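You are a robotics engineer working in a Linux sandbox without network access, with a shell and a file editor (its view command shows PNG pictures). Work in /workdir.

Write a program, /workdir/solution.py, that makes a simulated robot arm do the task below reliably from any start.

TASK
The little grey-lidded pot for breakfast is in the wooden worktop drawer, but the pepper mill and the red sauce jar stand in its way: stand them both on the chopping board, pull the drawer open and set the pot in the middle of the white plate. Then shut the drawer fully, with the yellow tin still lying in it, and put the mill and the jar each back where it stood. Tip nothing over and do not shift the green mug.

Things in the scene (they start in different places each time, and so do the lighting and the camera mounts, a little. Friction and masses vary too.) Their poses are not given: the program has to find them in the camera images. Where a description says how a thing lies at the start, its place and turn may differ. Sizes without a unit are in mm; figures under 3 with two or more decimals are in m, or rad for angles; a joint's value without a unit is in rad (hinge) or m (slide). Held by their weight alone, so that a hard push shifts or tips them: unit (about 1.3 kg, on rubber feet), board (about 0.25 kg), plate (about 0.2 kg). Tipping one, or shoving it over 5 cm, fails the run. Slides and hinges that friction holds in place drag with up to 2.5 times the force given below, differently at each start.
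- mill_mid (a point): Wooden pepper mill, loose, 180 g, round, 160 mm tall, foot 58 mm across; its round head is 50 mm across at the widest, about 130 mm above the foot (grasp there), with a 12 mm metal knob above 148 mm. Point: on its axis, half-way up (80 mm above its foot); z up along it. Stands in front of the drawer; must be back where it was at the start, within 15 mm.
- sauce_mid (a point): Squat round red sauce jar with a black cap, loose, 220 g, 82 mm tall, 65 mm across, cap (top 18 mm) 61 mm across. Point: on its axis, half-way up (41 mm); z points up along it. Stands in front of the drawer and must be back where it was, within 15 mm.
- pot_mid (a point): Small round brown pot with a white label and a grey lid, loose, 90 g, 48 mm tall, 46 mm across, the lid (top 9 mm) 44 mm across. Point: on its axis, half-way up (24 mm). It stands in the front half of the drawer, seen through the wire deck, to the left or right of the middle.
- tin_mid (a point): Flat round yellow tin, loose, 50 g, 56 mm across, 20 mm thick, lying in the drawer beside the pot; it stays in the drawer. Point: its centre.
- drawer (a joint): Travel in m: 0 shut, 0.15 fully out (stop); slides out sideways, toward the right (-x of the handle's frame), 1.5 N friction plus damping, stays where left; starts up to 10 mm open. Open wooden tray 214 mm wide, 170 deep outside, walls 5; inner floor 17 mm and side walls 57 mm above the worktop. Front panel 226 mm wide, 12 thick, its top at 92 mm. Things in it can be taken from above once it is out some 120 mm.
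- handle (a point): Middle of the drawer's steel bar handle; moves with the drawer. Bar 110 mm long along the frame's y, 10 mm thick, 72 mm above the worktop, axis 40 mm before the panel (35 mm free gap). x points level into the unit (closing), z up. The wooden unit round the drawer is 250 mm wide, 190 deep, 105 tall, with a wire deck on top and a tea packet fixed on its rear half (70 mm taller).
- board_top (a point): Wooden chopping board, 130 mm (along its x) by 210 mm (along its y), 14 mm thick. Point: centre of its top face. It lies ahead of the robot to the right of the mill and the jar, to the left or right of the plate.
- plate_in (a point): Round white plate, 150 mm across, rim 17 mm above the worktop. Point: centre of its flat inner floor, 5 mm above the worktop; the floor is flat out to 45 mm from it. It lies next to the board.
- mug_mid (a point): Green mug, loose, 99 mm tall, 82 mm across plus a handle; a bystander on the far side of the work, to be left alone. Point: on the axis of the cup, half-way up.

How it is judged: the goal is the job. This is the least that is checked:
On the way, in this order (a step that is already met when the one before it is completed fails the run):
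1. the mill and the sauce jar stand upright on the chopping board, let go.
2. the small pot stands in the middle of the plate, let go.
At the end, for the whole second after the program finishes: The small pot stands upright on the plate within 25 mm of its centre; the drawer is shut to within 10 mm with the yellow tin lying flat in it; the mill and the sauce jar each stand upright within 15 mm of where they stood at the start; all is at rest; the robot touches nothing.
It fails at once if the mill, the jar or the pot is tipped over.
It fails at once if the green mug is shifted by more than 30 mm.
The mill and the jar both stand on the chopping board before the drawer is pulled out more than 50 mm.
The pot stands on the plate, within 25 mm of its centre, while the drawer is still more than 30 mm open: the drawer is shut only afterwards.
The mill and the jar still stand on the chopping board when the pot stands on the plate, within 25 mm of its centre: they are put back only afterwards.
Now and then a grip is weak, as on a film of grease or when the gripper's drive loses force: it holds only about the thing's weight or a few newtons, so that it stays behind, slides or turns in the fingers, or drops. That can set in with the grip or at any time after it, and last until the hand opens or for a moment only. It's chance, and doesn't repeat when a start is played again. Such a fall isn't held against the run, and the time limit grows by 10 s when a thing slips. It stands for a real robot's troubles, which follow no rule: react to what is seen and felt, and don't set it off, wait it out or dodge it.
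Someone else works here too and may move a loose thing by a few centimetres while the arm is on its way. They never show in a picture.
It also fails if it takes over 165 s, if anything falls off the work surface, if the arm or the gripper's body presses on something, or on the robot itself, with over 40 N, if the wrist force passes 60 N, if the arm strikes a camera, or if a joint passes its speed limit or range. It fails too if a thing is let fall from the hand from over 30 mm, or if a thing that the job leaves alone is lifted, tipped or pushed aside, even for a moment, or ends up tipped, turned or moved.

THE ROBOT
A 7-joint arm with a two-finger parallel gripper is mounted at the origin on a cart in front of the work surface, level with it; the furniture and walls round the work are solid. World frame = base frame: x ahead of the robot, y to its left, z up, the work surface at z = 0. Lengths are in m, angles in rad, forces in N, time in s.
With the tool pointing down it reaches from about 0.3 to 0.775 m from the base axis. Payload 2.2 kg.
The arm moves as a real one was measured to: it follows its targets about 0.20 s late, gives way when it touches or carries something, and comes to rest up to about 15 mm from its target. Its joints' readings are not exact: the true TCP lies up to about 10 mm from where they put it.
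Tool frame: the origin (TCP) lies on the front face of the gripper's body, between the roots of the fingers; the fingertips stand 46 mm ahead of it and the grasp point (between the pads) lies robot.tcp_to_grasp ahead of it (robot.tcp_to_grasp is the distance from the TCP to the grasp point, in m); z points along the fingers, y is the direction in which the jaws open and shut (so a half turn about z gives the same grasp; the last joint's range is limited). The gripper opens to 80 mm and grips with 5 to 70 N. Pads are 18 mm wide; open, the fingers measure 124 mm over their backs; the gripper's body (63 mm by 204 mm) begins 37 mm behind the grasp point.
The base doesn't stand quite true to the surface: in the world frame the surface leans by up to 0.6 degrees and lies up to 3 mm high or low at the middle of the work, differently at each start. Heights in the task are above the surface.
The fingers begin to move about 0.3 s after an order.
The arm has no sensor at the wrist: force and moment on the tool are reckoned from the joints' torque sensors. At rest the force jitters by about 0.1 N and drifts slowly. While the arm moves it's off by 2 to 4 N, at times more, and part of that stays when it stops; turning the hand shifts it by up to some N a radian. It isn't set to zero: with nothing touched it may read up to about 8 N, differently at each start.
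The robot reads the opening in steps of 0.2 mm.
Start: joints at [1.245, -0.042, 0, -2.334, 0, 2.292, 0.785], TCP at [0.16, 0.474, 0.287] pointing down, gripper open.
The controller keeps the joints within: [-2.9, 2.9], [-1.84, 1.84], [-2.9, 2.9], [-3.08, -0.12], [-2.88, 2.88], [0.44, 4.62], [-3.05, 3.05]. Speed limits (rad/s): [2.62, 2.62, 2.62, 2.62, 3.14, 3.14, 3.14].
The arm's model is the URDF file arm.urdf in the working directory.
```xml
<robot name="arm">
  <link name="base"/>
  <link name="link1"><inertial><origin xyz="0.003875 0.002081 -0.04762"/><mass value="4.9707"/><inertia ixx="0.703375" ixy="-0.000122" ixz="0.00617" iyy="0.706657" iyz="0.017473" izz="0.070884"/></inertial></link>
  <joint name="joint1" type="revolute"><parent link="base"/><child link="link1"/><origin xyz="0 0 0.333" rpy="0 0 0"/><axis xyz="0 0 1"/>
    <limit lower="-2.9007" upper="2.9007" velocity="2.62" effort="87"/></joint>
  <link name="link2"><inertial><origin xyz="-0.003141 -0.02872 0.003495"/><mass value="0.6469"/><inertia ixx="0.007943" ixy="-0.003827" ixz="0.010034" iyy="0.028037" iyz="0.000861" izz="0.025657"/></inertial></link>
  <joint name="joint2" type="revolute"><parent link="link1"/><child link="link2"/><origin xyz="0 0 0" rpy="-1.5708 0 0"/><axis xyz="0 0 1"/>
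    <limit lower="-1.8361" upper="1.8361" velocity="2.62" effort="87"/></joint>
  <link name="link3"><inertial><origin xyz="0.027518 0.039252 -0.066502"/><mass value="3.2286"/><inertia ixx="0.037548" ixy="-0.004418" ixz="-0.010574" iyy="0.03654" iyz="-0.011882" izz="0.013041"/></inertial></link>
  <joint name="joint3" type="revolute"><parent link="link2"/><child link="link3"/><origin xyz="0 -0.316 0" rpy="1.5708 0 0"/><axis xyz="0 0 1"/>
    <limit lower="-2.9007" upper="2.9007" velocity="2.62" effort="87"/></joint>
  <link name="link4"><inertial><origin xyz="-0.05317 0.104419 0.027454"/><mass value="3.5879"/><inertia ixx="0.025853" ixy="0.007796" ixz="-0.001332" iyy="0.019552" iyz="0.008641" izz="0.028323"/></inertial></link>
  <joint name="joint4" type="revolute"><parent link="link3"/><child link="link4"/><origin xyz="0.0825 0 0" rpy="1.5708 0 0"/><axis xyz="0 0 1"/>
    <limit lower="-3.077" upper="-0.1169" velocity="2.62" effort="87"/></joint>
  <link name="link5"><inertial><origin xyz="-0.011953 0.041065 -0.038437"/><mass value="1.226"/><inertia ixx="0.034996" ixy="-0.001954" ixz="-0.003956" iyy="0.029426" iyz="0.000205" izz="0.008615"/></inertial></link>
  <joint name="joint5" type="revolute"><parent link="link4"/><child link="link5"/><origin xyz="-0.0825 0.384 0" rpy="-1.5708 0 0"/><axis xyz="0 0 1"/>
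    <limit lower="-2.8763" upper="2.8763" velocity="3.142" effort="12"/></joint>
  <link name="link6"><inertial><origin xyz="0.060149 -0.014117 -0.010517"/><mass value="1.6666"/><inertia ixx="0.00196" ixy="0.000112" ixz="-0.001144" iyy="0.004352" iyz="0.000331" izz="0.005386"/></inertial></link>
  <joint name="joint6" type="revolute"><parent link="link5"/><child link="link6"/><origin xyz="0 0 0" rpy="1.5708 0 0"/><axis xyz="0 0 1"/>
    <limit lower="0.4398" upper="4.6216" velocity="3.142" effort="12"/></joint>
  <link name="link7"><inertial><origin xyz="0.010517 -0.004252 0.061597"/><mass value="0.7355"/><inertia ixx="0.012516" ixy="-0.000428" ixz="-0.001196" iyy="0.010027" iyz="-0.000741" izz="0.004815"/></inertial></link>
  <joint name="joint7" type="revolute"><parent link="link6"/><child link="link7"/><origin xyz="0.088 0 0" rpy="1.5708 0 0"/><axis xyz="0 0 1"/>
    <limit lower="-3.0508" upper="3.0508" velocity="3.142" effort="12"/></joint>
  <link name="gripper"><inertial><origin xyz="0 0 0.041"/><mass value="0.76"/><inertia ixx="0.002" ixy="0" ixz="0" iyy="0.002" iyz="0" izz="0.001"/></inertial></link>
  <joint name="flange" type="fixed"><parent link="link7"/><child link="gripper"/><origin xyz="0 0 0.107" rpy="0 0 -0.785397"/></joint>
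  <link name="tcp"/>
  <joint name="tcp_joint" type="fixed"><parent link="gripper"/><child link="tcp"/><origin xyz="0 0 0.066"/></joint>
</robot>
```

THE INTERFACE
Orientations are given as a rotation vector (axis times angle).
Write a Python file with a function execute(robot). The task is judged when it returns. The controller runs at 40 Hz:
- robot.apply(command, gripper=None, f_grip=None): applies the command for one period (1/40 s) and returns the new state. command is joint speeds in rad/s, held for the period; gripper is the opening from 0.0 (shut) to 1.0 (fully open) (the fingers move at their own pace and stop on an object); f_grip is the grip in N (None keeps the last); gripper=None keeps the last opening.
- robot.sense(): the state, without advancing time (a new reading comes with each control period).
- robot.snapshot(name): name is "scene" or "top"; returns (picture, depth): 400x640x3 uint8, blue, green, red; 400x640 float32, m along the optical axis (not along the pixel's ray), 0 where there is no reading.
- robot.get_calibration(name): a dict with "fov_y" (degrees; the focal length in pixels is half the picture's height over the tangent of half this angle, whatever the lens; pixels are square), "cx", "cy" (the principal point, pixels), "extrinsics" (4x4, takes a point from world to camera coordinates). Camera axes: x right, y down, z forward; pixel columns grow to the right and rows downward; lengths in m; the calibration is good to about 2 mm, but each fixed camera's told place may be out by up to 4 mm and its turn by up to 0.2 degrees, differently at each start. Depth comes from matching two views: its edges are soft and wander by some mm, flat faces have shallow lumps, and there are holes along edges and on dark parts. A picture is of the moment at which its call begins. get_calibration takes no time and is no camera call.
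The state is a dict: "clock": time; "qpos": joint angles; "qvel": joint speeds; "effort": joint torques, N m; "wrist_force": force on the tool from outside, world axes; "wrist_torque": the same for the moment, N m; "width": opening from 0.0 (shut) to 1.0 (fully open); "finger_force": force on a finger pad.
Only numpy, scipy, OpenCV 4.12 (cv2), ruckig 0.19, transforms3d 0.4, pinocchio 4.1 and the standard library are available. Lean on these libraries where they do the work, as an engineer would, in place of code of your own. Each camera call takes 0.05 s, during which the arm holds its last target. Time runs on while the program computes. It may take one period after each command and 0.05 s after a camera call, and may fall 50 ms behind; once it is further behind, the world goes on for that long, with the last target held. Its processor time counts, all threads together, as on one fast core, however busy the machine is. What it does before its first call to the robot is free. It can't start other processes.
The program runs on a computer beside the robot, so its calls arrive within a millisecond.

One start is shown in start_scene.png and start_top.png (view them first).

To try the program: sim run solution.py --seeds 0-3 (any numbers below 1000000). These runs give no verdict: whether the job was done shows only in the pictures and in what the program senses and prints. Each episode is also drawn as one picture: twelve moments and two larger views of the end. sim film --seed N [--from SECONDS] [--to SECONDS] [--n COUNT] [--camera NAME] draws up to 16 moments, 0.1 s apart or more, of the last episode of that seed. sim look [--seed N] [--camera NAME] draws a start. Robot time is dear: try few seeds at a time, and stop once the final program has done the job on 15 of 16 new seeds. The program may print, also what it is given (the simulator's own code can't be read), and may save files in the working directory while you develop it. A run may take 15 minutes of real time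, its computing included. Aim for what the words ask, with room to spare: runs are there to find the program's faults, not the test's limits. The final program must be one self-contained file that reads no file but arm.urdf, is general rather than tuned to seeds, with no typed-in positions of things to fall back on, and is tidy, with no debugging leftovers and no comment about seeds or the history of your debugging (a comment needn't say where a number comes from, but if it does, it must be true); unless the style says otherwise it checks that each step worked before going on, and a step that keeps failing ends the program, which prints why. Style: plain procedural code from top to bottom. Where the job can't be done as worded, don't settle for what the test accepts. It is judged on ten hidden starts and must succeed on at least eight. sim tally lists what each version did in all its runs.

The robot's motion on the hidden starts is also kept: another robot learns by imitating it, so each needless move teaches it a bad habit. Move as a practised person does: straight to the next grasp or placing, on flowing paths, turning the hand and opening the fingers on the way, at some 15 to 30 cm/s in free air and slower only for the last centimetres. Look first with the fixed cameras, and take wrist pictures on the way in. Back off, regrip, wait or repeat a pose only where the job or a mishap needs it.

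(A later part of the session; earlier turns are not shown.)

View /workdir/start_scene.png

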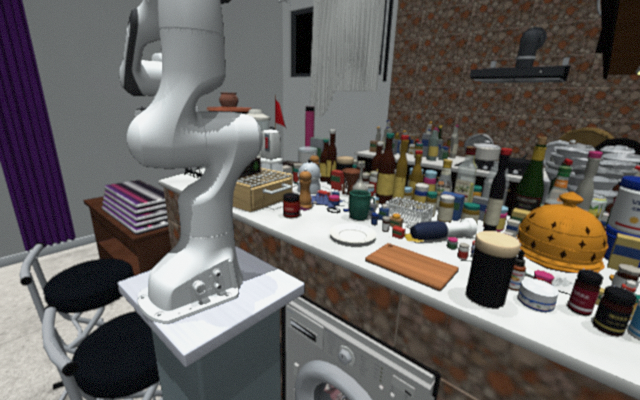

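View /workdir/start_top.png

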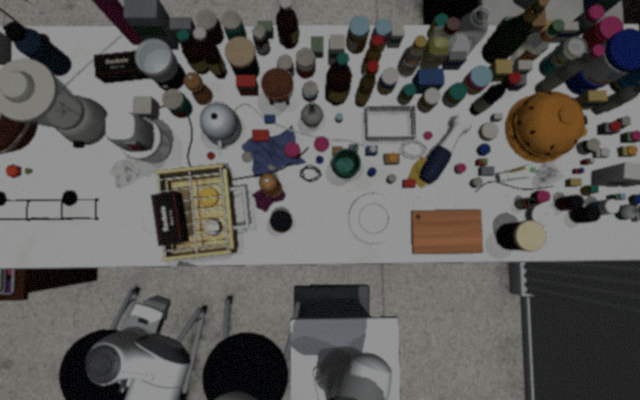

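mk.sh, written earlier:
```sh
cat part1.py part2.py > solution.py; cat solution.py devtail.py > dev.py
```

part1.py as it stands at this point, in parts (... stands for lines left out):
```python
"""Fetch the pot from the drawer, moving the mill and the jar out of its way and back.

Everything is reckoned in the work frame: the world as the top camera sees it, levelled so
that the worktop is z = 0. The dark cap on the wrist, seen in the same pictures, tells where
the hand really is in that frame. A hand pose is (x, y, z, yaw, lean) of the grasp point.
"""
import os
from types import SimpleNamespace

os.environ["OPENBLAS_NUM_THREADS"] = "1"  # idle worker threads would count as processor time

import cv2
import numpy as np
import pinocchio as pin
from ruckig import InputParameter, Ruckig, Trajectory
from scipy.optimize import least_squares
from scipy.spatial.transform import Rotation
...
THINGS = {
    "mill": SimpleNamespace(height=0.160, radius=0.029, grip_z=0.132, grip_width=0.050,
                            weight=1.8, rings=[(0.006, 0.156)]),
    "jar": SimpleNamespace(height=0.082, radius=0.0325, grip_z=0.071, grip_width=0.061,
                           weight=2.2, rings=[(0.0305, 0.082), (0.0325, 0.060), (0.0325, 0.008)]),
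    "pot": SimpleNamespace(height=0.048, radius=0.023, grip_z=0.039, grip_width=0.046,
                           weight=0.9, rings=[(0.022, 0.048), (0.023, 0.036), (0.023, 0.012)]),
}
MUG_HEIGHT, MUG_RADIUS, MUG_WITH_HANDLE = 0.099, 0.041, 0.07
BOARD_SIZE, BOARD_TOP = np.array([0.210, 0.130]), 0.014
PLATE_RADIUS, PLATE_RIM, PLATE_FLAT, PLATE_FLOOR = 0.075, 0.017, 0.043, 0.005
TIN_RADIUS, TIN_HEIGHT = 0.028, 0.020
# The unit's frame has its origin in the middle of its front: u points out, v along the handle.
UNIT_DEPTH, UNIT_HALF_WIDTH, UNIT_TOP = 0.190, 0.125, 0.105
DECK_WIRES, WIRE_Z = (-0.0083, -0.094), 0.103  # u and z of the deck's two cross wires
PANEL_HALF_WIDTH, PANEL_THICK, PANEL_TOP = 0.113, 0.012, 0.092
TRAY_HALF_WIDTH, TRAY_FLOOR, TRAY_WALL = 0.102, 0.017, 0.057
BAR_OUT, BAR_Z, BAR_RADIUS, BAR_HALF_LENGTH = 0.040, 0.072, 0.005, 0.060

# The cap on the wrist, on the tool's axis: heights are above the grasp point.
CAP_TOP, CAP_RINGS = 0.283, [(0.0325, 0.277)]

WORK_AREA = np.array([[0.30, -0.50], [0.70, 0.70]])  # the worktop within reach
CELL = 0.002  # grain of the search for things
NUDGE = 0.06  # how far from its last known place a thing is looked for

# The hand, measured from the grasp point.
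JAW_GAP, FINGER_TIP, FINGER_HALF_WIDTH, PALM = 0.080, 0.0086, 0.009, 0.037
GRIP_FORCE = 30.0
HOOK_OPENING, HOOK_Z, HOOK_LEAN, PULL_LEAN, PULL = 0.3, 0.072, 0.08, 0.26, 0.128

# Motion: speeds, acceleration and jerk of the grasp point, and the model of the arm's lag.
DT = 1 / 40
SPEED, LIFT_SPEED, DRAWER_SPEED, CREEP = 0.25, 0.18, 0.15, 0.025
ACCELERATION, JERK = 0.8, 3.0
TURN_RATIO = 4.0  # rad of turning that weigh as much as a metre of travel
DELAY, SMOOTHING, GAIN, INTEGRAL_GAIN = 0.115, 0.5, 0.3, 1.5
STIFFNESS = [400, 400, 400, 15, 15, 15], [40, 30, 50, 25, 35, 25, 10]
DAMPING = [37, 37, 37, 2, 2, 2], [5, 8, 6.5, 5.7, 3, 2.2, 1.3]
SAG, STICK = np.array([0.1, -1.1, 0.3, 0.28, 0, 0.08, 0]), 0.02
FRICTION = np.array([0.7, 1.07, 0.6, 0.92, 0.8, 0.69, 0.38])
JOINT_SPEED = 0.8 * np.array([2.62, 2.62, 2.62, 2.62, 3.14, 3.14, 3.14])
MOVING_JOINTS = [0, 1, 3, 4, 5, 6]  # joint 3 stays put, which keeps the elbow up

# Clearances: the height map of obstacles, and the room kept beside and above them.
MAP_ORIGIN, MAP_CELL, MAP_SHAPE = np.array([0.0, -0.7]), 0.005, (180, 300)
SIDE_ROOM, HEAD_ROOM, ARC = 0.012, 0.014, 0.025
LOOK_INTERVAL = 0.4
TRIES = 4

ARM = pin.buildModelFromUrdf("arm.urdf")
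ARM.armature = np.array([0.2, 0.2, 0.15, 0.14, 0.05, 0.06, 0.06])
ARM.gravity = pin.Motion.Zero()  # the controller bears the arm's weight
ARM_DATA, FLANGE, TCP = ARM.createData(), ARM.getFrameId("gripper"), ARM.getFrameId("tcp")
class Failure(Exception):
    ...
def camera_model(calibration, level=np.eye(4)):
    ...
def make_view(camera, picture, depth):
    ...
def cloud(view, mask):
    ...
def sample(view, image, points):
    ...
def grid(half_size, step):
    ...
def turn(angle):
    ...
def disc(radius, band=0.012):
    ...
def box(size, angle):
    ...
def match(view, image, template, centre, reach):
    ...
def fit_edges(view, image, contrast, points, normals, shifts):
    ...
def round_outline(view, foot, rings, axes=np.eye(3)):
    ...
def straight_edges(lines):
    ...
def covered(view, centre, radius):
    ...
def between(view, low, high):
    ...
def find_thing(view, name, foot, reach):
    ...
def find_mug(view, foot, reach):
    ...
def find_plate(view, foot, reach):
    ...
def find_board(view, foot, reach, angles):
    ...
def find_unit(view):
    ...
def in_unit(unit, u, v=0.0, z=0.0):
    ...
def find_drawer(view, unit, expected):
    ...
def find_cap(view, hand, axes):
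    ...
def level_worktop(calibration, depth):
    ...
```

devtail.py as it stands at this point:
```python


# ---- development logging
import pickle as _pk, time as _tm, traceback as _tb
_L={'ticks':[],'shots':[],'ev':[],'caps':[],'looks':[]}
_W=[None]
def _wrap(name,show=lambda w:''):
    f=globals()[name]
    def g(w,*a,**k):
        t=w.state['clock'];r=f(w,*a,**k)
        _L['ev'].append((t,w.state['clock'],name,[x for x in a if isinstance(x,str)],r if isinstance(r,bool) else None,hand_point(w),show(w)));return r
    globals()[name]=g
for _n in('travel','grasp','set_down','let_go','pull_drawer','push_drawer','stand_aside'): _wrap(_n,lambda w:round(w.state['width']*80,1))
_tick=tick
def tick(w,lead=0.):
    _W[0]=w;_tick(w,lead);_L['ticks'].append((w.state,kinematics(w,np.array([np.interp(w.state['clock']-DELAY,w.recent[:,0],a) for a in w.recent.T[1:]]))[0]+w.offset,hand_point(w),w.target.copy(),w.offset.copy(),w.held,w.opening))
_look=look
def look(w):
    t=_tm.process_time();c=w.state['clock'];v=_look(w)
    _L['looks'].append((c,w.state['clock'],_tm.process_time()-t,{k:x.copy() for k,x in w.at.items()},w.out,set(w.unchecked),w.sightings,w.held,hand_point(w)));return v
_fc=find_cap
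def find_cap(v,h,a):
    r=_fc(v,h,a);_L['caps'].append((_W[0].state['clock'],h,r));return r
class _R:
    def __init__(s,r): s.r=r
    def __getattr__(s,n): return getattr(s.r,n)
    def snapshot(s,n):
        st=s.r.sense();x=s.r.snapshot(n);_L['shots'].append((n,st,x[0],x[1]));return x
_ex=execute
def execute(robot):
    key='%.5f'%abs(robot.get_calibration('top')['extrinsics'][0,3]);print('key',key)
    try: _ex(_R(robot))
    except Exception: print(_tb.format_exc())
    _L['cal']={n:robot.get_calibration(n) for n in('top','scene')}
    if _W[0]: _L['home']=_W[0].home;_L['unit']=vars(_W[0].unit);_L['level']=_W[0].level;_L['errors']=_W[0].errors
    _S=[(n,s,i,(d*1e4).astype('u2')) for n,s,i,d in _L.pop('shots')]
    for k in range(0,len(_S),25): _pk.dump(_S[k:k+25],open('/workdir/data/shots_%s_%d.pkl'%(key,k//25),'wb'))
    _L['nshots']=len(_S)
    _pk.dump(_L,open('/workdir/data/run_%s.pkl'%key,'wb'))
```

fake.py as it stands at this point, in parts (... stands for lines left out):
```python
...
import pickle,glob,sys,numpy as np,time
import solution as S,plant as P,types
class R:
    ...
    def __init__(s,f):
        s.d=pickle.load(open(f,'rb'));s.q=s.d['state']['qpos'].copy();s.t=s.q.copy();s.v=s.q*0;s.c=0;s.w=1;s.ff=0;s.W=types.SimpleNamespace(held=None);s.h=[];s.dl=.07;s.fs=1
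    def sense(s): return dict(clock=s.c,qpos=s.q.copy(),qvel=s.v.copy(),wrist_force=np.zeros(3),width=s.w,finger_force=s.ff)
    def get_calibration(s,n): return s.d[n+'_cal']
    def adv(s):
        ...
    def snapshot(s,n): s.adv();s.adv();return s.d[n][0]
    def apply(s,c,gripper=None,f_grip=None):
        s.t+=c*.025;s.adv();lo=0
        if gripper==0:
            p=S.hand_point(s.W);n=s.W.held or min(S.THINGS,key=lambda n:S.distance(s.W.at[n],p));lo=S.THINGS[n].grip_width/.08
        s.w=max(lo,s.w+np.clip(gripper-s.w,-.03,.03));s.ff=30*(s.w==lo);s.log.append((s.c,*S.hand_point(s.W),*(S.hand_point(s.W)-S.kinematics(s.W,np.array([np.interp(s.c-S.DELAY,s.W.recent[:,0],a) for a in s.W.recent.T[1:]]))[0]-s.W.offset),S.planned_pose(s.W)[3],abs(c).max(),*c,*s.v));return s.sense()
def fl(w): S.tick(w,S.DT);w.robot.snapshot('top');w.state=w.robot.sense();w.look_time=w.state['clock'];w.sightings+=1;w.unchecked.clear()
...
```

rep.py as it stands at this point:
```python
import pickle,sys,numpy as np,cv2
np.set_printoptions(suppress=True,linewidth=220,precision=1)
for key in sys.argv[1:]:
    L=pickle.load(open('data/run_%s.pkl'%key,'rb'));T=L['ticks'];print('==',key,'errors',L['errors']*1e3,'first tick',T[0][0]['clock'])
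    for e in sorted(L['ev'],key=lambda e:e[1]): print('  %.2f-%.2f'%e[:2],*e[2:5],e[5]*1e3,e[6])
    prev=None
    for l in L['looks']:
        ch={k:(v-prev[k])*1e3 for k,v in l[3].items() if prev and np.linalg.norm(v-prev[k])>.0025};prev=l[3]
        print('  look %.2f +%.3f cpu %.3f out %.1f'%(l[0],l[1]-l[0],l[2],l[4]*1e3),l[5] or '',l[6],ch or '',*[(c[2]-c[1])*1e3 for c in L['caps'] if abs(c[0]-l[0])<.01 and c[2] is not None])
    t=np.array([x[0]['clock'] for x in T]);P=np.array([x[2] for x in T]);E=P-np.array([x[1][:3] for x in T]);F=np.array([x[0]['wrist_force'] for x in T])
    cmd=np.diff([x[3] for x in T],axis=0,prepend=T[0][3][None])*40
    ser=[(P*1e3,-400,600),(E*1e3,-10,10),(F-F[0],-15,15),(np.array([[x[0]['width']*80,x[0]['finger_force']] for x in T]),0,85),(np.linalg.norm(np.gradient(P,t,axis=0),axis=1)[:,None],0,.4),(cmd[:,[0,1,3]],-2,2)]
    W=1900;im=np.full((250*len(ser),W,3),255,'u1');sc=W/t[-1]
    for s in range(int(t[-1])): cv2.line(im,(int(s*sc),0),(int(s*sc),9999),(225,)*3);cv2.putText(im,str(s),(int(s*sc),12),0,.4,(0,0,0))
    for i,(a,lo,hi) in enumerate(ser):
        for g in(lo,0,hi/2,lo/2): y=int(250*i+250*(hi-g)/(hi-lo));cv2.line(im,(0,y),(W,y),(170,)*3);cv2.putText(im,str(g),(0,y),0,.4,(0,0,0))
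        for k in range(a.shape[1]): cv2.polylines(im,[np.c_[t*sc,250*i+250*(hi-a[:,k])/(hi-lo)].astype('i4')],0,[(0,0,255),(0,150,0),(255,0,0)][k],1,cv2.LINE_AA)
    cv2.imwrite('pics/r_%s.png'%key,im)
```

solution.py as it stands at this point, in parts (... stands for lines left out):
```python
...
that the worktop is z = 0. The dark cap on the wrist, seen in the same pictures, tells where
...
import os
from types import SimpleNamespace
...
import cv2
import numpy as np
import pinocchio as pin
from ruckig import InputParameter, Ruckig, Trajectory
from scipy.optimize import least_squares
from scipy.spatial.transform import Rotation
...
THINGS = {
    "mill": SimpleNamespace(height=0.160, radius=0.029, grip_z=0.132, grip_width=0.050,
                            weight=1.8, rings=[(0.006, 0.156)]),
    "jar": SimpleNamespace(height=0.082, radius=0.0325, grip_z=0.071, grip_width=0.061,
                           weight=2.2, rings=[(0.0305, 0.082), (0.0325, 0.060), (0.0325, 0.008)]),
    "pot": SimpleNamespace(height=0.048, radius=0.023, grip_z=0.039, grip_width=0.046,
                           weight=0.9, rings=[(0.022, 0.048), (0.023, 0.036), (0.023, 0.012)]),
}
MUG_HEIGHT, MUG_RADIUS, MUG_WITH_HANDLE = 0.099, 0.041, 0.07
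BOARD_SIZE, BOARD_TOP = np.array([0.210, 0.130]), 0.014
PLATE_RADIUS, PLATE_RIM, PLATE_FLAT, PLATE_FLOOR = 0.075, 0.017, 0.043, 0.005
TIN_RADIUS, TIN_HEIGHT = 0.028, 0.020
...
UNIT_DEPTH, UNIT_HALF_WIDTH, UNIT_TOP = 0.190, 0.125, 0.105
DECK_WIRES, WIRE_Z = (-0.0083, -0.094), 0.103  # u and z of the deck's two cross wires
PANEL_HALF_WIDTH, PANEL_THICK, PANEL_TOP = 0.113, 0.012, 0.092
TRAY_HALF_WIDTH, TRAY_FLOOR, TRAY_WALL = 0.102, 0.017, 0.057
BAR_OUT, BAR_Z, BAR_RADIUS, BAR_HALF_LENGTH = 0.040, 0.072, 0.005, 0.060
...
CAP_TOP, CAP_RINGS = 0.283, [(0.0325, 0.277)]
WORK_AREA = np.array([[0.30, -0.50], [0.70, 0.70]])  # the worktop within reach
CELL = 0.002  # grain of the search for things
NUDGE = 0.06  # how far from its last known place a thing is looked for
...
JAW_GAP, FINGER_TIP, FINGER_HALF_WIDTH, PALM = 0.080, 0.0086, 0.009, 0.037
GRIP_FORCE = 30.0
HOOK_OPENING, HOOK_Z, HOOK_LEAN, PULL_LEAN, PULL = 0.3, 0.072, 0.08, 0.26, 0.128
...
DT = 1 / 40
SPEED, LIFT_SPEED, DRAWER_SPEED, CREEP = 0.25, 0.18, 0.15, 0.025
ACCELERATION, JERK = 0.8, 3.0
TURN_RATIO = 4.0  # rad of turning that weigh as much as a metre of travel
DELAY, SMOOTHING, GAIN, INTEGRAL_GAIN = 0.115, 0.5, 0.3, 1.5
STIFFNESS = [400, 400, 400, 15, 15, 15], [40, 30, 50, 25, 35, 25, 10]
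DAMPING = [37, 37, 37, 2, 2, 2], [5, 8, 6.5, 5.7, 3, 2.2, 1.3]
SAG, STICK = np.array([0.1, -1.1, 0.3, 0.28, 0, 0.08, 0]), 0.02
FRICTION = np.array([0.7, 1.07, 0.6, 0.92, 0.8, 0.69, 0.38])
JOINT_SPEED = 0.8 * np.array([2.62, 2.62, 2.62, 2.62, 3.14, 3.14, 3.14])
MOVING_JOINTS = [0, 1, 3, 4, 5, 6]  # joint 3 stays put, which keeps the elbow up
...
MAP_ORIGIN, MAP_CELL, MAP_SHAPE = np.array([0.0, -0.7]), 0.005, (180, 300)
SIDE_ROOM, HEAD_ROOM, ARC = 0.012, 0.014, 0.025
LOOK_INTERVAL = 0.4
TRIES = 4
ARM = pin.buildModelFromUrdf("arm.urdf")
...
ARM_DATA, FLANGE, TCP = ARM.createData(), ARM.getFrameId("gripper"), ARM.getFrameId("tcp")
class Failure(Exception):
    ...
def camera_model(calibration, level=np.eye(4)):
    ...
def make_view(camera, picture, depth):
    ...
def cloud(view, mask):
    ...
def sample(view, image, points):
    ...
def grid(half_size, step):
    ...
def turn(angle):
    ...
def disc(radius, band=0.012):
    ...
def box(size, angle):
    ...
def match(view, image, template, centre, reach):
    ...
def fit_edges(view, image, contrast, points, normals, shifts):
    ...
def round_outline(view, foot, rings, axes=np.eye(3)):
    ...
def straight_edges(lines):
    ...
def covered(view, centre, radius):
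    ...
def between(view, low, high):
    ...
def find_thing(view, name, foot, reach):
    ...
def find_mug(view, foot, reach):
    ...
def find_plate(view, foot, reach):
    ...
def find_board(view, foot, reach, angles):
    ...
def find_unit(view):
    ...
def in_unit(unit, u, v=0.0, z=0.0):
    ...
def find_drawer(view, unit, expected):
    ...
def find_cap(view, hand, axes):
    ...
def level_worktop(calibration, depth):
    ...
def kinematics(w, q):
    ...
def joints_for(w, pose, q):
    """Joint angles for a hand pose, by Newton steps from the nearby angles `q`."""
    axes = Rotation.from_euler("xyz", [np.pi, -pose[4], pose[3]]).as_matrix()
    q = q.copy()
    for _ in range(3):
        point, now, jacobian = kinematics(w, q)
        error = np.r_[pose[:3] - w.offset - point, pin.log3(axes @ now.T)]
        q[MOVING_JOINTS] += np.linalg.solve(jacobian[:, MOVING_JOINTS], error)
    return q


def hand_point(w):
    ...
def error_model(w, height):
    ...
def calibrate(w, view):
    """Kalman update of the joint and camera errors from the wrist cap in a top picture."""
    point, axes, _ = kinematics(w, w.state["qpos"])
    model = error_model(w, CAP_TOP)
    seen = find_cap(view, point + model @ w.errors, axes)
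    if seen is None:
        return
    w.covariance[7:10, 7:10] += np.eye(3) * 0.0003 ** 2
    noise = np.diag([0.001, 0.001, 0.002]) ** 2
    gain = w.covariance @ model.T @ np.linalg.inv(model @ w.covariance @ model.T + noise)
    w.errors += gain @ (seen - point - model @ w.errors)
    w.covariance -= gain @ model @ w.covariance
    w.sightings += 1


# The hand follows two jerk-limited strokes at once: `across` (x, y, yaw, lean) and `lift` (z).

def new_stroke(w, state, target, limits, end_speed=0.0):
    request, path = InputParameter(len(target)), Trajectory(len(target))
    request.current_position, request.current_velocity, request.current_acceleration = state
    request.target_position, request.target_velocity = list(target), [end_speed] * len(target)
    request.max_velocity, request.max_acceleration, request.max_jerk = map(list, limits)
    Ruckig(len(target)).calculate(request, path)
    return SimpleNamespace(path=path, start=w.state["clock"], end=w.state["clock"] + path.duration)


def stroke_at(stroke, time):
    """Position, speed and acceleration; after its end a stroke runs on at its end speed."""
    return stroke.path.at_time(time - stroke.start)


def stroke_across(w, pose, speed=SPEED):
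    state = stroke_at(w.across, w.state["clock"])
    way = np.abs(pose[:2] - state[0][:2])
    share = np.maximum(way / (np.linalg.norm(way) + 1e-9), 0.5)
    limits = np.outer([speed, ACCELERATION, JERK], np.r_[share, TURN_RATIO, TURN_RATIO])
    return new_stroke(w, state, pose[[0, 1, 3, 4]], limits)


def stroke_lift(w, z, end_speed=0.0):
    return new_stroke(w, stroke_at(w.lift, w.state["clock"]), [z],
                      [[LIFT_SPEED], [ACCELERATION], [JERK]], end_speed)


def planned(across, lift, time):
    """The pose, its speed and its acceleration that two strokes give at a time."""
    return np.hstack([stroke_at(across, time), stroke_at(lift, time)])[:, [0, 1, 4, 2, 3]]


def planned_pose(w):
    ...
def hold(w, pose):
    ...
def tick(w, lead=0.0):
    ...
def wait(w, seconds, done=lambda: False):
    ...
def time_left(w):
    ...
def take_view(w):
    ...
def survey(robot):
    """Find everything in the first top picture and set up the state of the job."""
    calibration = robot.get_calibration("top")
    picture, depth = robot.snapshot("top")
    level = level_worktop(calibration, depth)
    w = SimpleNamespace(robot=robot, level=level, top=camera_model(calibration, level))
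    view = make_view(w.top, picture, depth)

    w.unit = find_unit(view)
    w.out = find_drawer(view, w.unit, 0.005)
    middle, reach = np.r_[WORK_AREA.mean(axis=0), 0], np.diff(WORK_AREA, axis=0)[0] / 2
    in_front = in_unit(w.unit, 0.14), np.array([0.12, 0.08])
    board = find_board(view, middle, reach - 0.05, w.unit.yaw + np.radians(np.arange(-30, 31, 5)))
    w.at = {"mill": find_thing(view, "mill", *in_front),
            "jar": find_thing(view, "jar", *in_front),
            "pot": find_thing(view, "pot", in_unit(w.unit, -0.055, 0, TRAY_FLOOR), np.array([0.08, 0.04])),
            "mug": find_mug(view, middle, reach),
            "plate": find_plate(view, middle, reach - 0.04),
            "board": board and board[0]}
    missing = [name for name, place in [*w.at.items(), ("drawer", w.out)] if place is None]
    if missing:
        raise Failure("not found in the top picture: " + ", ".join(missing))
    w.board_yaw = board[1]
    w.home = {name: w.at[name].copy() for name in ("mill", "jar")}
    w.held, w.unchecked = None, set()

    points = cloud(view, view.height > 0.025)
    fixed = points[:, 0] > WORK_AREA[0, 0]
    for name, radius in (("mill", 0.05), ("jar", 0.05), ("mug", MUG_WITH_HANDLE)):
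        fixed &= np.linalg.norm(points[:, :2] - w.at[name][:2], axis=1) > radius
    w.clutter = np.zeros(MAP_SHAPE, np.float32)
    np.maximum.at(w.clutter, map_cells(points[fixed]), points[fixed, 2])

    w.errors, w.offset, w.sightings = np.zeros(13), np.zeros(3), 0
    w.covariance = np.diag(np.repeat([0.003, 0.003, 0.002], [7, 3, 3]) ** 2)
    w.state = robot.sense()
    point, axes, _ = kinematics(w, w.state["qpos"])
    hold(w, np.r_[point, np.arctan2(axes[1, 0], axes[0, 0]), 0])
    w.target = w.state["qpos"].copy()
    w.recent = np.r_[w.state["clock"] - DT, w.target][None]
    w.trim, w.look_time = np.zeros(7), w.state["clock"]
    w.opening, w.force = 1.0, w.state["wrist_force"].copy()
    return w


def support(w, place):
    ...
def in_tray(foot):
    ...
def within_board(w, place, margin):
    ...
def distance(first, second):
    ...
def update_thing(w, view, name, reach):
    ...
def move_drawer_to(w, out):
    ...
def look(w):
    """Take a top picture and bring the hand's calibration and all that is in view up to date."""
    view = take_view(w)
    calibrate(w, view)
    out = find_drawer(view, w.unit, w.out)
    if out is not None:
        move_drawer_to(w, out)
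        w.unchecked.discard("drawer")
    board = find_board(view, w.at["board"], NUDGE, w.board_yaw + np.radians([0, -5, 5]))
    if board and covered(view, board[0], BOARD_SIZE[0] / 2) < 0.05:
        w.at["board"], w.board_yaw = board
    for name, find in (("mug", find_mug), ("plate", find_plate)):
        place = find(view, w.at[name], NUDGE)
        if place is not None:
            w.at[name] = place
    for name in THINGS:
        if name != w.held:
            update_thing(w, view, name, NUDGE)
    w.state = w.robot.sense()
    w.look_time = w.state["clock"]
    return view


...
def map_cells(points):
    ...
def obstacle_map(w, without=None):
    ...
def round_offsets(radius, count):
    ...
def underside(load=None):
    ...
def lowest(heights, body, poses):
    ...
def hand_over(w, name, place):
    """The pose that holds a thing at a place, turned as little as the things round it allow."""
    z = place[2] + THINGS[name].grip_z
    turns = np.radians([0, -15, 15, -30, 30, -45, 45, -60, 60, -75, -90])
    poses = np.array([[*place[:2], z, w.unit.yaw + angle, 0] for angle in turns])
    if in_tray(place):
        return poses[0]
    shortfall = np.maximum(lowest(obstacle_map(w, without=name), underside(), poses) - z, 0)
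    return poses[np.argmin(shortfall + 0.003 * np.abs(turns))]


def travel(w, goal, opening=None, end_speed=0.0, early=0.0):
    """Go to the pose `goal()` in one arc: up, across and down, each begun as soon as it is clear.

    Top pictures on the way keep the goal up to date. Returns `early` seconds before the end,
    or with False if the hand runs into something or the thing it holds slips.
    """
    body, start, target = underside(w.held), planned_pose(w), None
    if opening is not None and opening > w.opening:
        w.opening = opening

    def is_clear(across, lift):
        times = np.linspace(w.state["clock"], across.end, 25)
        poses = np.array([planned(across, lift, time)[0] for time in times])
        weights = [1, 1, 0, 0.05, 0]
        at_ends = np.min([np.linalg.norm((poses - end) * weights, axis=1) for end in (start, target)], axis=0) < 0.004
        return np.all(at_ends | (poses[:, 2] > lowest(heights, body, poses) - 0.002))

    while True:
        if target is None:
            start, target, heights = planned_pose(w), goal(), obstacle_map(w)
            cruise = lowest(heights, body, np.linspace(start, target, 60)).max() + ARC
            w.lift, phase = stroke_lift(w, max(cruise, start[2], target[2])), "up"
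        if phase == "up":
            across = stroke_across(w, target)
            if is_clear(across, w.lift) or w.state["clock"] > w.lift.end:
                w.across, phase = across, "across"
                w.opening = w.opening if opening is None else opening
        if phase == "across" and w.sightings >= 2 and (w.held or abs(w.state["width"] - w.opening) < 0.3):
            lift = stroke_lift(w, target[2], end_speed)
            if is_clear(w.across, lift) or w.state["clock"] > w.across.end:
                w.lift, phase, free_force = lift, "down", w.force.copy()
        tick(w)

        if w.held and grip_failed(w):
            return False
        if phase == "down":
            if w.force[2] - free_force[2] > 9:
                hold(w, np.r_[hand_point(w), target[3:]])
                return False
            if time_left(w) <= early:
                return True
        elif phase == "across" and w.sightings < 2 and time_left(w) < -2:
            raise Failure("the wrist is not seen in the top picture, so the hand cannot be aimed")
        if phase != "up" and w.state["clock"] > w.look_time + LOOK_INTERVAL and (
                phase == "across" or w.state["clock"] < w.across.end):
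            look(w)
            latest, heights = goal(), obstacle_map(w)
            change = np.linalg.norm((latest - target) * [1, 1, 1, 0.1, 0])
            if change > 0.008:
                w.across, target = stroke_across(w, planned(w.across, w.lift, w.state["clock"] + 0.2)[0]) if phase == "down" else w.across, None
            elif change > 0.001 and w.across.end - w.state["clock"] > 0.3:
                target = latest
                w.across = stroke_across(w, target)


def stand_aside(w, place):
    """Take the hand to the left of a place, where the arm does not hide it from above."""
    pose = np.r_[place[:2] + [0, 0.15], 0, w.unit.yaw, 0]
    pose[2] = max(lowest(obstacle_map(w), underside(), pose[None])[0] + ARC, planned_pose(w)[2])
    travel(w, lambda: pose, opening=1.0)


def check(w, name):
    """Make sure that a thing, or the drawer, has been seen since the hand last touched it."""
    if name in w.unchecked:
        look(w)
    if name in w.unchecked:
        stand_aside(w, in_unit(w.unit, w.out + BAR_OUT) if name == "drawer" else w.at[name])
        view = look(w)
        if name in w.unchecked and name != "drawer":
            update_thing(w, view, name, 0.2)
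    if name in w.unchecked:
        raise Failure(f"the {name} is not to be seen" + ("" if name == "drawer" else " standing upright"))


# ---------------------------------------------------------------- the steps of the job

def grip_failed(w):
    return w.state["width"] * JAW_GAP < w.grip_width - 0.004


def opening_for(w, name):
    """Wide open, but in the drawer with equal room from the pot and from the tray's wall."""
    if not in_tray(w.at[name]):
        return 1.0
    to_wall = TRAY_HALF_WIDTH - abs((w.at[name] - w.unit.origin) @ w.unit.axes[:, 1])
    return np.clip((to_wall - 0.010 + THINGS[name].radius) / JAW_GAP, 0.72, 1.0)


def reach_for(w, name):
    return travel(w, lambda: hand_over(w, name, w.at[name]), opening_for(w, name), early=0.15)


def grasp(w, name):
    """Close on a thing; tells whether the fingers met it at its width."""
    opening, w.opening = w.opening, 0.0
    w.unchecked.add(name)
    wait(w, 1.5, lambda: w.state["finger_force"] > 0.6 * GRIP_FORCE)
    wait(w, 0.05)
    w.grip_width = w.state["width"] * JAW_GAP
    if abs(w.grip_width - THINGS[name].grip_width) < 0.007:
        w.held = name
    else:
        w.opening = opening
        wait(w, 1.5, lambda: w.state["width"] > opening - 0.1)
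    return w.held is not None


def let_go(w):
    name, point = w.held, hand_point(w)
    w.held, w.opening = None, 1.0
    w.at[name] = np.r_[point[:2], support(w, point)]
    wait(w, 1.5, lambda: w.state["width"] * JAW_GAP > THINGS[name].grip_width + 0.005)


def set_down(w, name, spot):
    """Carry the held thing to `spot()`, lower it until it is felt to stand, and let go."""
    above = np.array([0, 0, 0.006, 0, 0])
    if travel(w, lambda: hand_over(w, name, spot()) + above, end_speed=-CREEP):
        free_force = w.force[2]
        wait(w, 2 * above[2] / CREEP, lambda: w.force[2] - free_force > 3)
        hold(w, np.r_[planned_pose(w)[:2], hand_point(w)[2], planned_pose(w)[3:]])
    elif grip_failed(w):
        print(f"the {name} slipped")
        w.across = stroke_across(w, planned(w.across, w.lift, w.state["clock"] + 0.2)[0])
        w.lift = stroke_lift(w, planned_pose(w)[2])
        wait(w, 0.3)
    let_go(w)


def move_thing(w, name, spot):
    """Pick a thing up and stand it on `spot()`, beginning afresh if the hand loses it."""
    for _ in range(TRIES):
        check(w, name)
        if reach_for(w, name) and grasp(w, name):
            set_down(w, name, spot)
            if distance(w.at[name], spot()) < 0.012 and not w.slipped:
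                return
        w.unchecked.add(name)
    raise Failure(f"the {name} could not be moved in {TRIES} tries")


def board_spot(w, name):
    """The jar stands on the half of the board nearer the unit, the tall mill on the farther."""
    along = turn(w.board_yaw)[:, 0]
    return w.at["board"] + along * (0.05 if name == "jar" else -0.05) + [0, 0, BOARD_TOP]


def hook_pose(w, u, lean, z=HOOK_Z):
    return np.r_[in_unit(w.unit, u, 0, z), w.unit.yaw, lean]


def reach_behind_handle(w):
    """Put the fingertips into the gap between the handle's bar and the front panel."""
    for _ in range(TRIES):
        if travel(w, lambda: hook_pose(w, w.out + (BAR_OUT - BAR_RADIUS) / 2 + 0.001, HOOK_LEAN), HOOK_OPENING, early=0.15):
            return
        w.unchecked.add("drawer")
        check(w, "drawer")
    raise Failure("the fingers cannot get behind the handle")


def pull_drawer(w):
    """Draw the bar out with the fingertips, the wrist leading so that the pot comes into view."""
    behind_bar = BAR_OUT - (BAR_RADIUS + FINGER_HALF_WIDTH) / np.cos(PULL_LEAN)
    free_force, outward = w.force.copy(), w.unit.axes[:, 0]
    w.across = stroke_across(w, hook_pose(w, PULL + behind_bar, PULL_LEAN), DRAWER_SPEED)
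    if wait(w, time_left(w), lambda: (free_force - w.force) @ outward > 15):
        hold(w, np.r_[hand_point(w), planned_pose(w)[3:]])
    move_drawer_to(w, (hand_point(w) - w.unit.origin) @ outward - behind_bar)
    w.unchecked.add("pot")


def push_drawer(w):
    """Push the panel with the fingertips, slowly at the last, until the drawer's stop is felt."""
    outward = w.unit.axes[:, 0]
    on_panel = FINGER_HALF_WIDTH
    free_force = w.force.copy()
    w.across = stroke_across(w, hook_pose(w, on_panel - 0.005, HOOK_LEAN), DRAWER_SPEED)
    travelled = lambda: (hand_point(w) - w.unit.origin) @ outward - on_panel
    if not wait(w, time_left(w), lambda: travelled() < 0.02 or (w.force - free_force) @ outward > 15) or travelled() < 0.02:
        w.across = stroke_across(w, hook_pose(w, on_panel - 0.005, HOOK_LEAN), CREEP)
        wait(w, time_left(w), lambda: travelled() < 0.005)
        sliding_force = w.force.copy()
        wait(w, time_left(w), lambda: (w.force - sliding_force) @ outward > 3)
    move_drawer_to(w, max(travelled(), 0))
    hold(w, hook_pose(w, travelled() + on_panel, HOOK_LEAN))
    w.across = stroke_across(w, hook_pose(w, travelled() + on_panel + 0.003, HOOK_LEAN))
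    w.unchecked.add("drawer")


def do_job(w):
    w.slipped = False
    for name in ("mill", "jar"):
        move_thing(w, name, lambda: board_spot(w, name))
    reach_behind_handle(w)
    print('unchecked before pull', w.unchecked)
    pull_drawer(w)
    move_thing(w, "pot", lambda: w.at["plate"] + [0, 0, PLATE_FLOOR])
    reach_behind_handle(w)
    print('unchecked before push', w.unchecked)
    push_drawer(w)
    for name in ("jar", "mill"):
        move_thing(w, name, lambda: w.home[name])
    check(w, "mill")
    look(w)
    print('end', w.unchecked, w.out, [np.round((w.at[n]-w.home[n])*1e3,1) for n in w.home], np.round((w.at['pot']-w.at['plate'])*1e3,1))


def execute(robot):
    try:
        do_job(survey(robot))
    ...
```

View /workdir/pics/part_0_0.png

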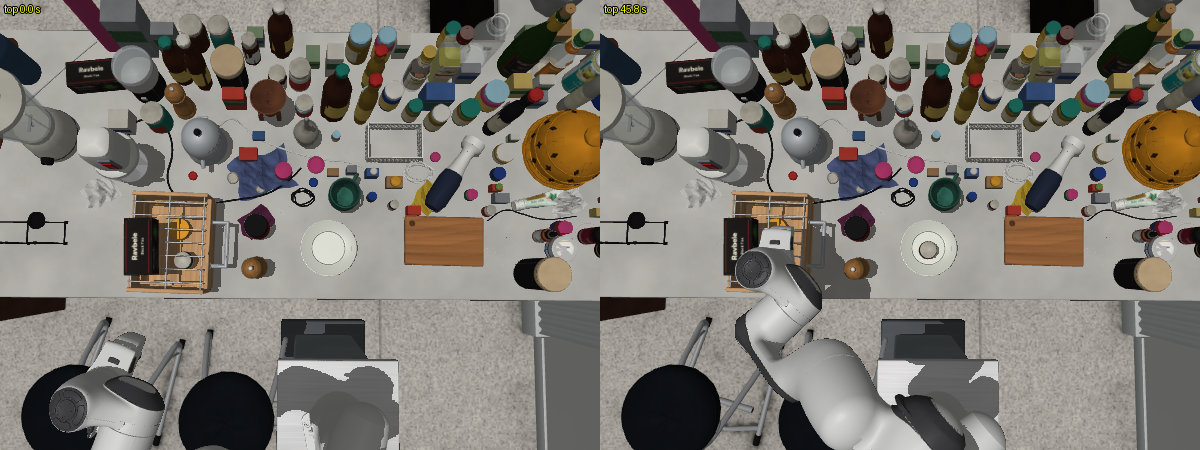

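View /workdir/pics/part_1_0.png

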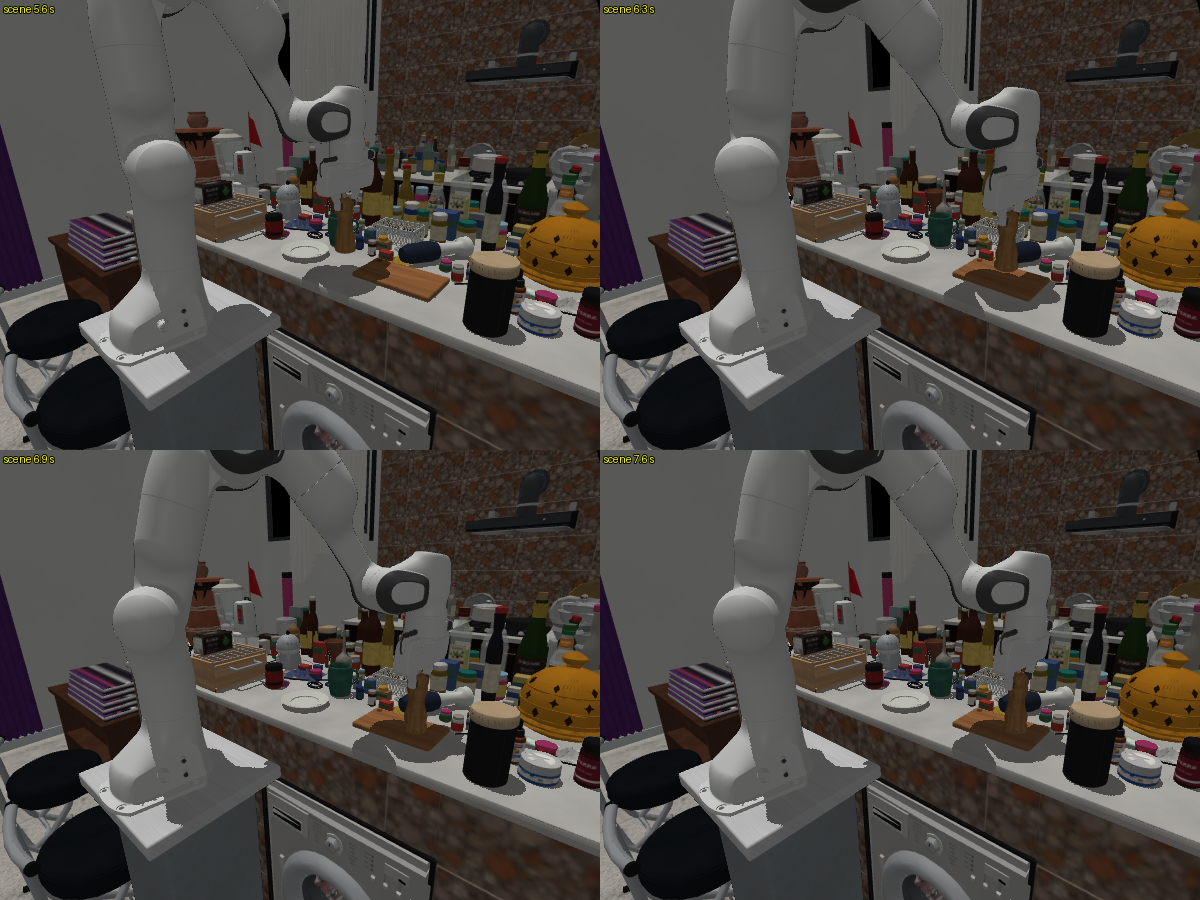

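```bash
cd /workdir; python3 - <<'E'
s=open('part1.py').read()
s=s.replace("A hand pose is (x, y, z, yaw, lean) of the grasp point.","A hand pose is (x, y, z, yaw) of the grasp point.")
s=s.replace('''# The cap on the wrist, on the tool's axis: heights are above the grasp point.
CAP_TOP, CAP_RINGS = 0.283, [(0.0325, 0.277)]''','''# The cap on the wrist: heights above the grasp point, and its place outward of the tool's axis.
CAP_TOP, CAP_RINGS, CAP_OUTWARD = 0.283, [(0.0325, 0.272)], 0.005''')
s=s.replace("HOOK_OPENING, HOOK_Z, HOOK_LEAN, PULL_LEAN, PULL = 0.3, 0.072, 0.08, 0.26, 0.128","HOOK_OPENING, HOOK_Z, PULL = 0.3, 0.073, 0.128")
s=s.replace("LOOK_INTERVAL = 0.4","LOOK_AT = (0.24, 0.14, 0.07)  # distances from the goal at which a picture is taken")
open('part1.py','w').write(s)
s=open('part2.py').read()
s=s.replace('Rotation.from_euler("xyz", [np.pi, -pose[4], pose[3]])','Rotation.from_euler("xz", [np.pi, pose[3]])')
s=s.replace('''    model = error_model(w, CAP_TOP)
''','''    q = w.state["qpos"]
    point = point + CAP_OUTWARD * axes @ turn(np.pi / 4 - q[6])[:, 0]
    model = error_model(w, CAP_TOP)
''')
s=s.replace("(x, y, yaw, lean)","(x, y, yaw)")
s=s.replace("end_speed=0.0):\n    request","end_speed):\n    request").replace("[end_speed] * len(target)","list(end_speed)")
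s=s.replace("def stroke_across(w, pose, speed=SPEED):","def stroke_across(w, pose, speed=SPEED, end_speed=(0, 0, 0)):").replace("np.r_[share, TURN_RATIO, TURN_RATIO]","np.r_[share, TURN_RATIO]").replace("pose[[0, 1, 3, 4]], limits)","pose[[0, 1, 3]], limits, end_speed)")
s=s.replace("[JERK]], end_speed)","[JERK]], [end_speed])").replace("[:, [0, 1, 4, 2, 3]]","[:, [0, 1, 3, 2]]")
a=s.index("def hold");b=s.index("def tick")
s=s[:a]+'''def hold(w, point, yaw):
    """End both strokes at once and keep still."""
    w.across, w.lift = (new_stroke(w, (part, [0] * len(part), [0] * len(part)), part,
                                   np.ones((3, len(part))), [0] * len(part))
                        for part in ([point[0], point[1], yaw], [point[2]]))


def brake(w):
    """Bring both strokes smoothly to rest."""
    pose, speed, _ = planned(w.across, w.lift, w.state["clock"])
    rest = pose + 0.3 * speed
    w.across, w.lift = stroke_across(w, rest), stroke_lift(w, rest[2])


'''+s[b:]
s=s.replace("hold(w, np.r_[point, np.arctan2(axes[1, 0], axes[0, 0]), 0])","hold(w, point, np.arctan2(axes[1, 0], axes[0, 0]))")
s=s.replace("w.unchecked","w.unsure").replace('w.trim, w.look_time = np.zeros(7), w.state["clock"]','w.trim = np.zeros(7)').replace('''    w.look_time = w.state["clock"]\n''','')
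s=s.replace('''        w.unsure.discard(name)
''','''        w.unsure.discard(name)
    elif covered(view, w.at[name] + [0, 0, THINGS[name].height], THINGS[name].radius + 0.01) == 0:
        w.unsure.add(name)
''')
s=s.replace("w.unit.yaw + angle, 0]","w.unit.yaw + angle]")
s=s[:s.index("def travel")]+'''def travel(w, goal, opening=None, end_speed=0.0, early=0.0):
    """Go to the pose `goal()` in one arc: up, across and down, each begun as soon as it is clear.

    Top pictures on the way keep the goal up to date. Returns True `early` seconds before the
    end, or False if the goal is lost from sight, the hand runs into something or drops its load.
    """
    body, target = underside(w.held), None
    if opening is not None:
        w.opening = max(w.opening, opening)

    def is_clear(across, lift):
        poses = np.array([planned(across, lift, time)[0] for time in np.linspace(w.state["clock"], across.end, 25)])
        to_ends = np.min([np.linalg.norm((poses - end) * [1, 1, 0, 0.05], axis=1) for end in (start, target)], axis=0)
        return np.all((to_ends < 0.004) | (poses[:, 2] > lowest(heights, body, poses) - 0.002))

    looks = [far for far in LOOK_AT if far < distance(planned_pose(w), goal()) - 0.01]
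    while True:
        if target is None:
            start, target, heights = planned_pose(w), goal(), obstacle_map(w)
            cruise = lowest(heights, body, np.linspace(start, target, 60)).max() + ARC
            w.lift, phase = stroke_lift(w, max(cruise, start[2], target[2])), "up"
        if phase == "up":
            across = stroke_across(w, target)
            if is_clear(across, w.lift) or w.state["clock"] > w.lift.end:
                w.across, phase = across, "across"
                w.opening = w.opening if opening is None else opening
        if phase == "across" and (w.held or abs(w.state["width"] - w.opening) < 0.3):
            lift = stroke_lift(w, target[2], end_speed)
            if w.sightings and is_clear(w.across, lift) or w.state["clock"] > w.across.end:
                if not w.sightings:
                    raise Failure("the wrist is not seen in the top picture, so the hand cannot be aimed")
                w.lift, phase, free_force = lift, "down", w.force.copy()
        tick(w)

        if w.held and hand_is_empty(w):
            brake(w)
            return False
        if phase == "down" and w.force[2] - free_force[2] > 9:
            hold(w, hand_point(w), target[3])
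            return False
        if phase == "down" and time_left(w) <= early:
            return True
        if looks and distance(hand_point(w), target) < looks[0]:
            looks.pop(0)
            look(w)
            latest, heights = goal(), obstacle_map(w)
            if latest is None:
                brake(w)
                return False
            change = np.linalg.norm((latest - target) * [1, 1, 1, 0.1])
            if change > 0.008:
                brake(w)
                target = None
            elif change > 0.001:
                target = latest
                w.across = stroke_across(w, target)


def stand_aside(w, place):
    """Take the hand to the left of a place, where the arm does not hide it from above."""
    pose = np.r_[place[:2] + [0, 0.15], 0, planned_pose(w)[3]]
    way = np.linspace(planned_pose(w), pose, 30)
    pose[2] = max(lowest(obstacle_map(w), underside(), way).max() + ARC, way[0, 2])
    travel(w, lambda: pose, opening=1.0)


def make_sure(w, name):
    """If it is in doubt where a thing or the drawer is, get the arm out of the way and look."""
    if name in w.unsure:
        stand_aside(w, in_unit(w.unit, w.out + BAR_OUT) if name == "drawer" else w.at[name])
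        view = look(w)
        if name in w.unsure and name in THINGS:
            update_thing(w, view, name, 0.2)
    if name in w.unsure:
        raise Failure(f"the {name} is not to be seen" + (" standing upright" if name in THINGS else ""))


# ---------------------------------------------------------------- the steps of the job

def hand_is_empty(w):
    return w.state["width"] * JAW_GAP < 0.008


def opening_for(w, name):
    """Wide open, but in the drawer with equal room from the pot and from the tray's wall."""
    if not in_tray(w.at[name]):
        return 1.0
    to_wall = TRAY_HALF_WIDTH - abs((w.at[name] - w.unit.origin) @ w.unit.axes[:, 1])
    return np.clip((to_wall - 0.010 + THINGS[name].radius) / JAW_GAP, 0.72, 1.0)


def pick(w, name):
    """Reach for a thing and close on it; tells whether the fingers met it at its width."""
    opening = opening_for(w, name)
    if not travel(w, lambda: None if name in w.unsure else hand_over(w, name, w.at[name]), opening, early=0.33):
        return False
    w.opening = 0.0
    wait(w, 1.3, lambda: w.state["finger_force"] > 0.6 * GRIP_FORCE)
    if abs(w.state["width"] * JAW_GAP - THINGS[name].grip_width) < 0.007:
        w.held = name
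    else:
        w.opening = opening
        wait(w, 1.5, lambda: w.state["width"] > opening - 0.1)
    return w.held is not None


def set_down(w, name, spot):
    """Carry the held thing to `spot()` and let go; tells whether it was felt to stand there."""
    above = np.array([0, 0, 0.005, 0])
    stands = travel(w, lambda: hand_over(w, name, spot()) + above, end_speed=-CREEP)
    if stands:
        free_force = w.force[2]
        stands = wait(w, 0.6, lambda: w.force[2] - free_force > 2.5) and not hand_is_empty(w)
        hold(w, np.r_[planned_pose(w)[:2], hand_point(w)[2]], planned_pose(w)[3])
    if hand_is_empty(w):
        print(f"the {name} slipped out of the hand")
    width, point = w.state["width"], hand_point(w)
    w.held, w.opening = None, 1.0
    w.at[name] = np.r_[point[:2], support(w, point)]
    wait(w, 1.0, lambda: w.state["width"] > width + 0.02)
    return stands


def move_thing(w, name, spot, tolerance):
    """See to it that a thing stands on `spot()`, beginning afresh if the hand loses it."""
    for _ in range(TRIES + 1):
        make_sure(w, name)
        if distance(w.at[name], spot()) < tolerance:
            return
        if not (pick(w, name) and set_down(w, name, spot)):
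            w.unsure.add(name)
    raise Failure(f"the {name} could not be brought to its place")


def board_spot(w, name):
    """The jar stands on the half of the board nearer the unit, the tall mill on the farther."""
    along = turn(w.board_yaw)[:, 0]
    return w.at["board"] + along * (0.055 if name == "jar" else -0.04) + [0, 0, BOARD_TOP]


def hook_pose(w, u):
    return np.r_[in_unit(w.unit, u, 0, HOOK_Z), w.unit.yaw]


def finger_u(w):
    return (hand_point(w) - w.unit.origin) @ w.unit.axes[:, 0]


def reach_behind_handle(w):
    """Put the fingertips into the gap between the handle's bar and the front panel."""
    for _ in range(TRIES):
        make_sure(w, "drawer")
        if travel(w, lambda: hook_pose(w, w.out + (BAR_OUT - BAR_RADIUS) / 2), HOOK_OPENING, early=0.3):
            return
        w.unsure.add("drawer")
    raise Failure("the fingers cannot get behind the handle")


def pull_drawer(w):
    """Draw the bar out with the fingertips."""
    behind_bar = BAR_OUT - BAR_RADIUS - FINGER_HALF_WIDTH
    free_force, outward = w.force.copy(), w.unit.axes[:, 0]
    w.across = stroke_across(w, hook_pose(w, PULL + behind_bar), DRAWER_SPEED)
    for left in (0.45, 0.1):
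        if wait(w, time_left(w) - left, lambda: (free_force - w.force) @ outward > 15):
            hold(w, hand_point(w), w.unit.yaw)
        move_drawer_to(w, finger_u(w) - behind_bar)
        look(w)
    move_drawer_to(w, finger_u(w) - behind_bar)
    w.across = stroke_across(w, hook_pose(w, finger_u(w) - 0.002))


def push_drawer(w):
    """Push the panel with the fingertips, slowly at the last, until the drawer's stop is felt."""
    free_force, outward = w.force.copy(), w.unit.axes[:, 0]
    w.across = stroke_across(w, hook_pose(w, FINGER_HALF_WIDTH + 0.005), DRAWER_SPEED, -CREEP * outward)
    if not wait(w, time_left(w), lambda: (w.force - free_force) @ outward > 15):
        sliding_force = w.force.copy()
        wait(w, 0.5, lambda: (w.force - sliding_force) @ outward > 2.5)
    move_drawer_to(w, max(finger_u(w) - FINGER_HALF_WIDTH, 0))
    hold(w, hook_pose(w, finger_u(w)), w.unit.yaw)
    w.across = stroke_across(w, hook_pose(w, finger_u(w) + 0.0035))


def do_job(w):
    for name in ("mill", "jar"):
        move_thing(w, name, lambda: board_spot(w, name), 0.025)
    reach_behind_handle(w)
    print('unsure before pull', w.unsure)
    pull_drawer(w)
    move_thing(w, "pot", lambda: w.at["plate"] + [0, 0, PLATE_FLOOR], 0.015)
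    reach_behind_handle(w)
    print('unsure before push', w.unsure)
    push_drawer(w)
    for name in ("jar", "mill"):
        move_thing(w, name, lambda: w.home[name], 0.01)
    w.unsure.add("mill")
    make_sure(w, "mill")
    print('end', w.unsure, round(w.out*1e3,1), [np.round((w.at[n]-w.home[n])*1e3,1) for n in w.home], np.round((w.at['pot']-w.at['plate'])*1e3,1))


def execute(robot):
    try:
        do_job(survey(robot))
    except Failure as failure:
        print("Stopped:", failure)
'''
open('part2.py','w').write(s)
s=open('devtail.py').read()
s=s.replace("'travel','grasp','set_down','let_go',","'travel','pick','set_down',").replace("w.unchecked","w.unsure")
s=s.replace("    try: _ex(_R(robot))\n","""    try:
        _ex(_R(robot))
        if _TOUCH:
            w=_W[0];travel(w,lambda:np.r_[w.at['board'][:2],BOARD_TOP+FINGER_TIP+.008,w.unit.yaw],.3,end_speed=-.015);f=w.force[2]
            r=wait(w,1.5,lambda:w.force[2]-f>2.5);print('touch',r,round((hand_point(w)[2]-BOARD_TOP-FINGER_TIP)*1e3,1));hold(w,hand_point(w)+[0,0,.005],w.unit.yaw);wait(w,.3)
""").replace("_W=[None]","_W=[None];_TOUCH=True")
open('devtail.py','w').write(s)
s=open('fake.py').read()
s=s.replace("w.look_time=w.state['clock'];","").replace("unchecked","unsure").replace("wrist_force=np.zeros(3)","wrist_force=np.array([0,0,5.*bool(s.W.held and S.hand_point(s.W)[2]<S.THINGS[s.W.held].grip_z+S.support(s.W,S.hand_point(s.W)) and s.v[1]>0)])");open('fake.py','w').write(s)
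s=open('rep.py').read()
s=s.replace("    prev=None\n","""    first=None;ph=None
    for i,x in enumerate(T):
        if x[6]!=0: first=None
        elif first is None and x[0]['finger_force']>.06: first=x[0]['width']*80
        if x[5] and not ph: print('  grip',x[5],'first contact offset %.1f'%((first-x[0]['width']*80)/2 if first else -1))
        ph=x[5]
    prev=None
""").replace("l[5] or '',l[6],ch or ''","l[5] or '',l[6],ch or ''").replace("        print('  look","        if ch or l[5] or l[1]-l[0]>.08 or l[6]<4: print('  look")
open('rep.py','w').write(s)
E
sh mk.sh; python3 - <<'E'
import numpy as np,solution as S,types
w=types.SimpleNamespace(level=np.eye(4),robot=types.SimpleNamespace(tcp_to_grasp=.0374))
for q7 in(.785,0,-1):
    q=np.array([.5,0,0,-2.3,0,2.3,q7]);p,R,_=S.kinematics(w,q);print(R@S.turn(np.pi/4-q7)[:,0],np.cos(.5),np.sin(.5))
E
python3 fake.py 2
```

```text
[ 8.77583120e-01  4.79424518e-01 -8.54696142e-12] 0.8775825618903728 0.479425538604203
[ 8.77583120e-01  4.79424518e-01 -8.54696142e-12] 0.8775825618903728 0.479425538604203
[ 8.77583120e-01  4.79424518e-01 -8.54696142e-12] 0.8775825618903728 0.479425538604203
unsure before pull set()
unsure before push set()
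end set() 0.0 [array([ 1.6, -0.6,  0. ]), array([-0.6, -1.2,  0. ])] [0.8 1.6 5. ]
data/cap_0.06982.pkl 1.04 34.04999999999897 0.004548230068322981 [0.00622585 0.00784294 0.00567607] [91.71642693 91.71642693] 1.2866987803132273
unsure before pull set()
unsure before push set()
end set() 0.0 [array([ 0.3, -0.9,  0. ]), array([-0.7, -0.8,  0. ])] [0.7 1.1 5. ]
data/cap_0.07355.pkl 1.41 34.8999999999994 0.007177280786686838 [0.00617357 0.00784742 0.00540233] [ 90.39970457 120.39970457] 1.8809222954492077
```

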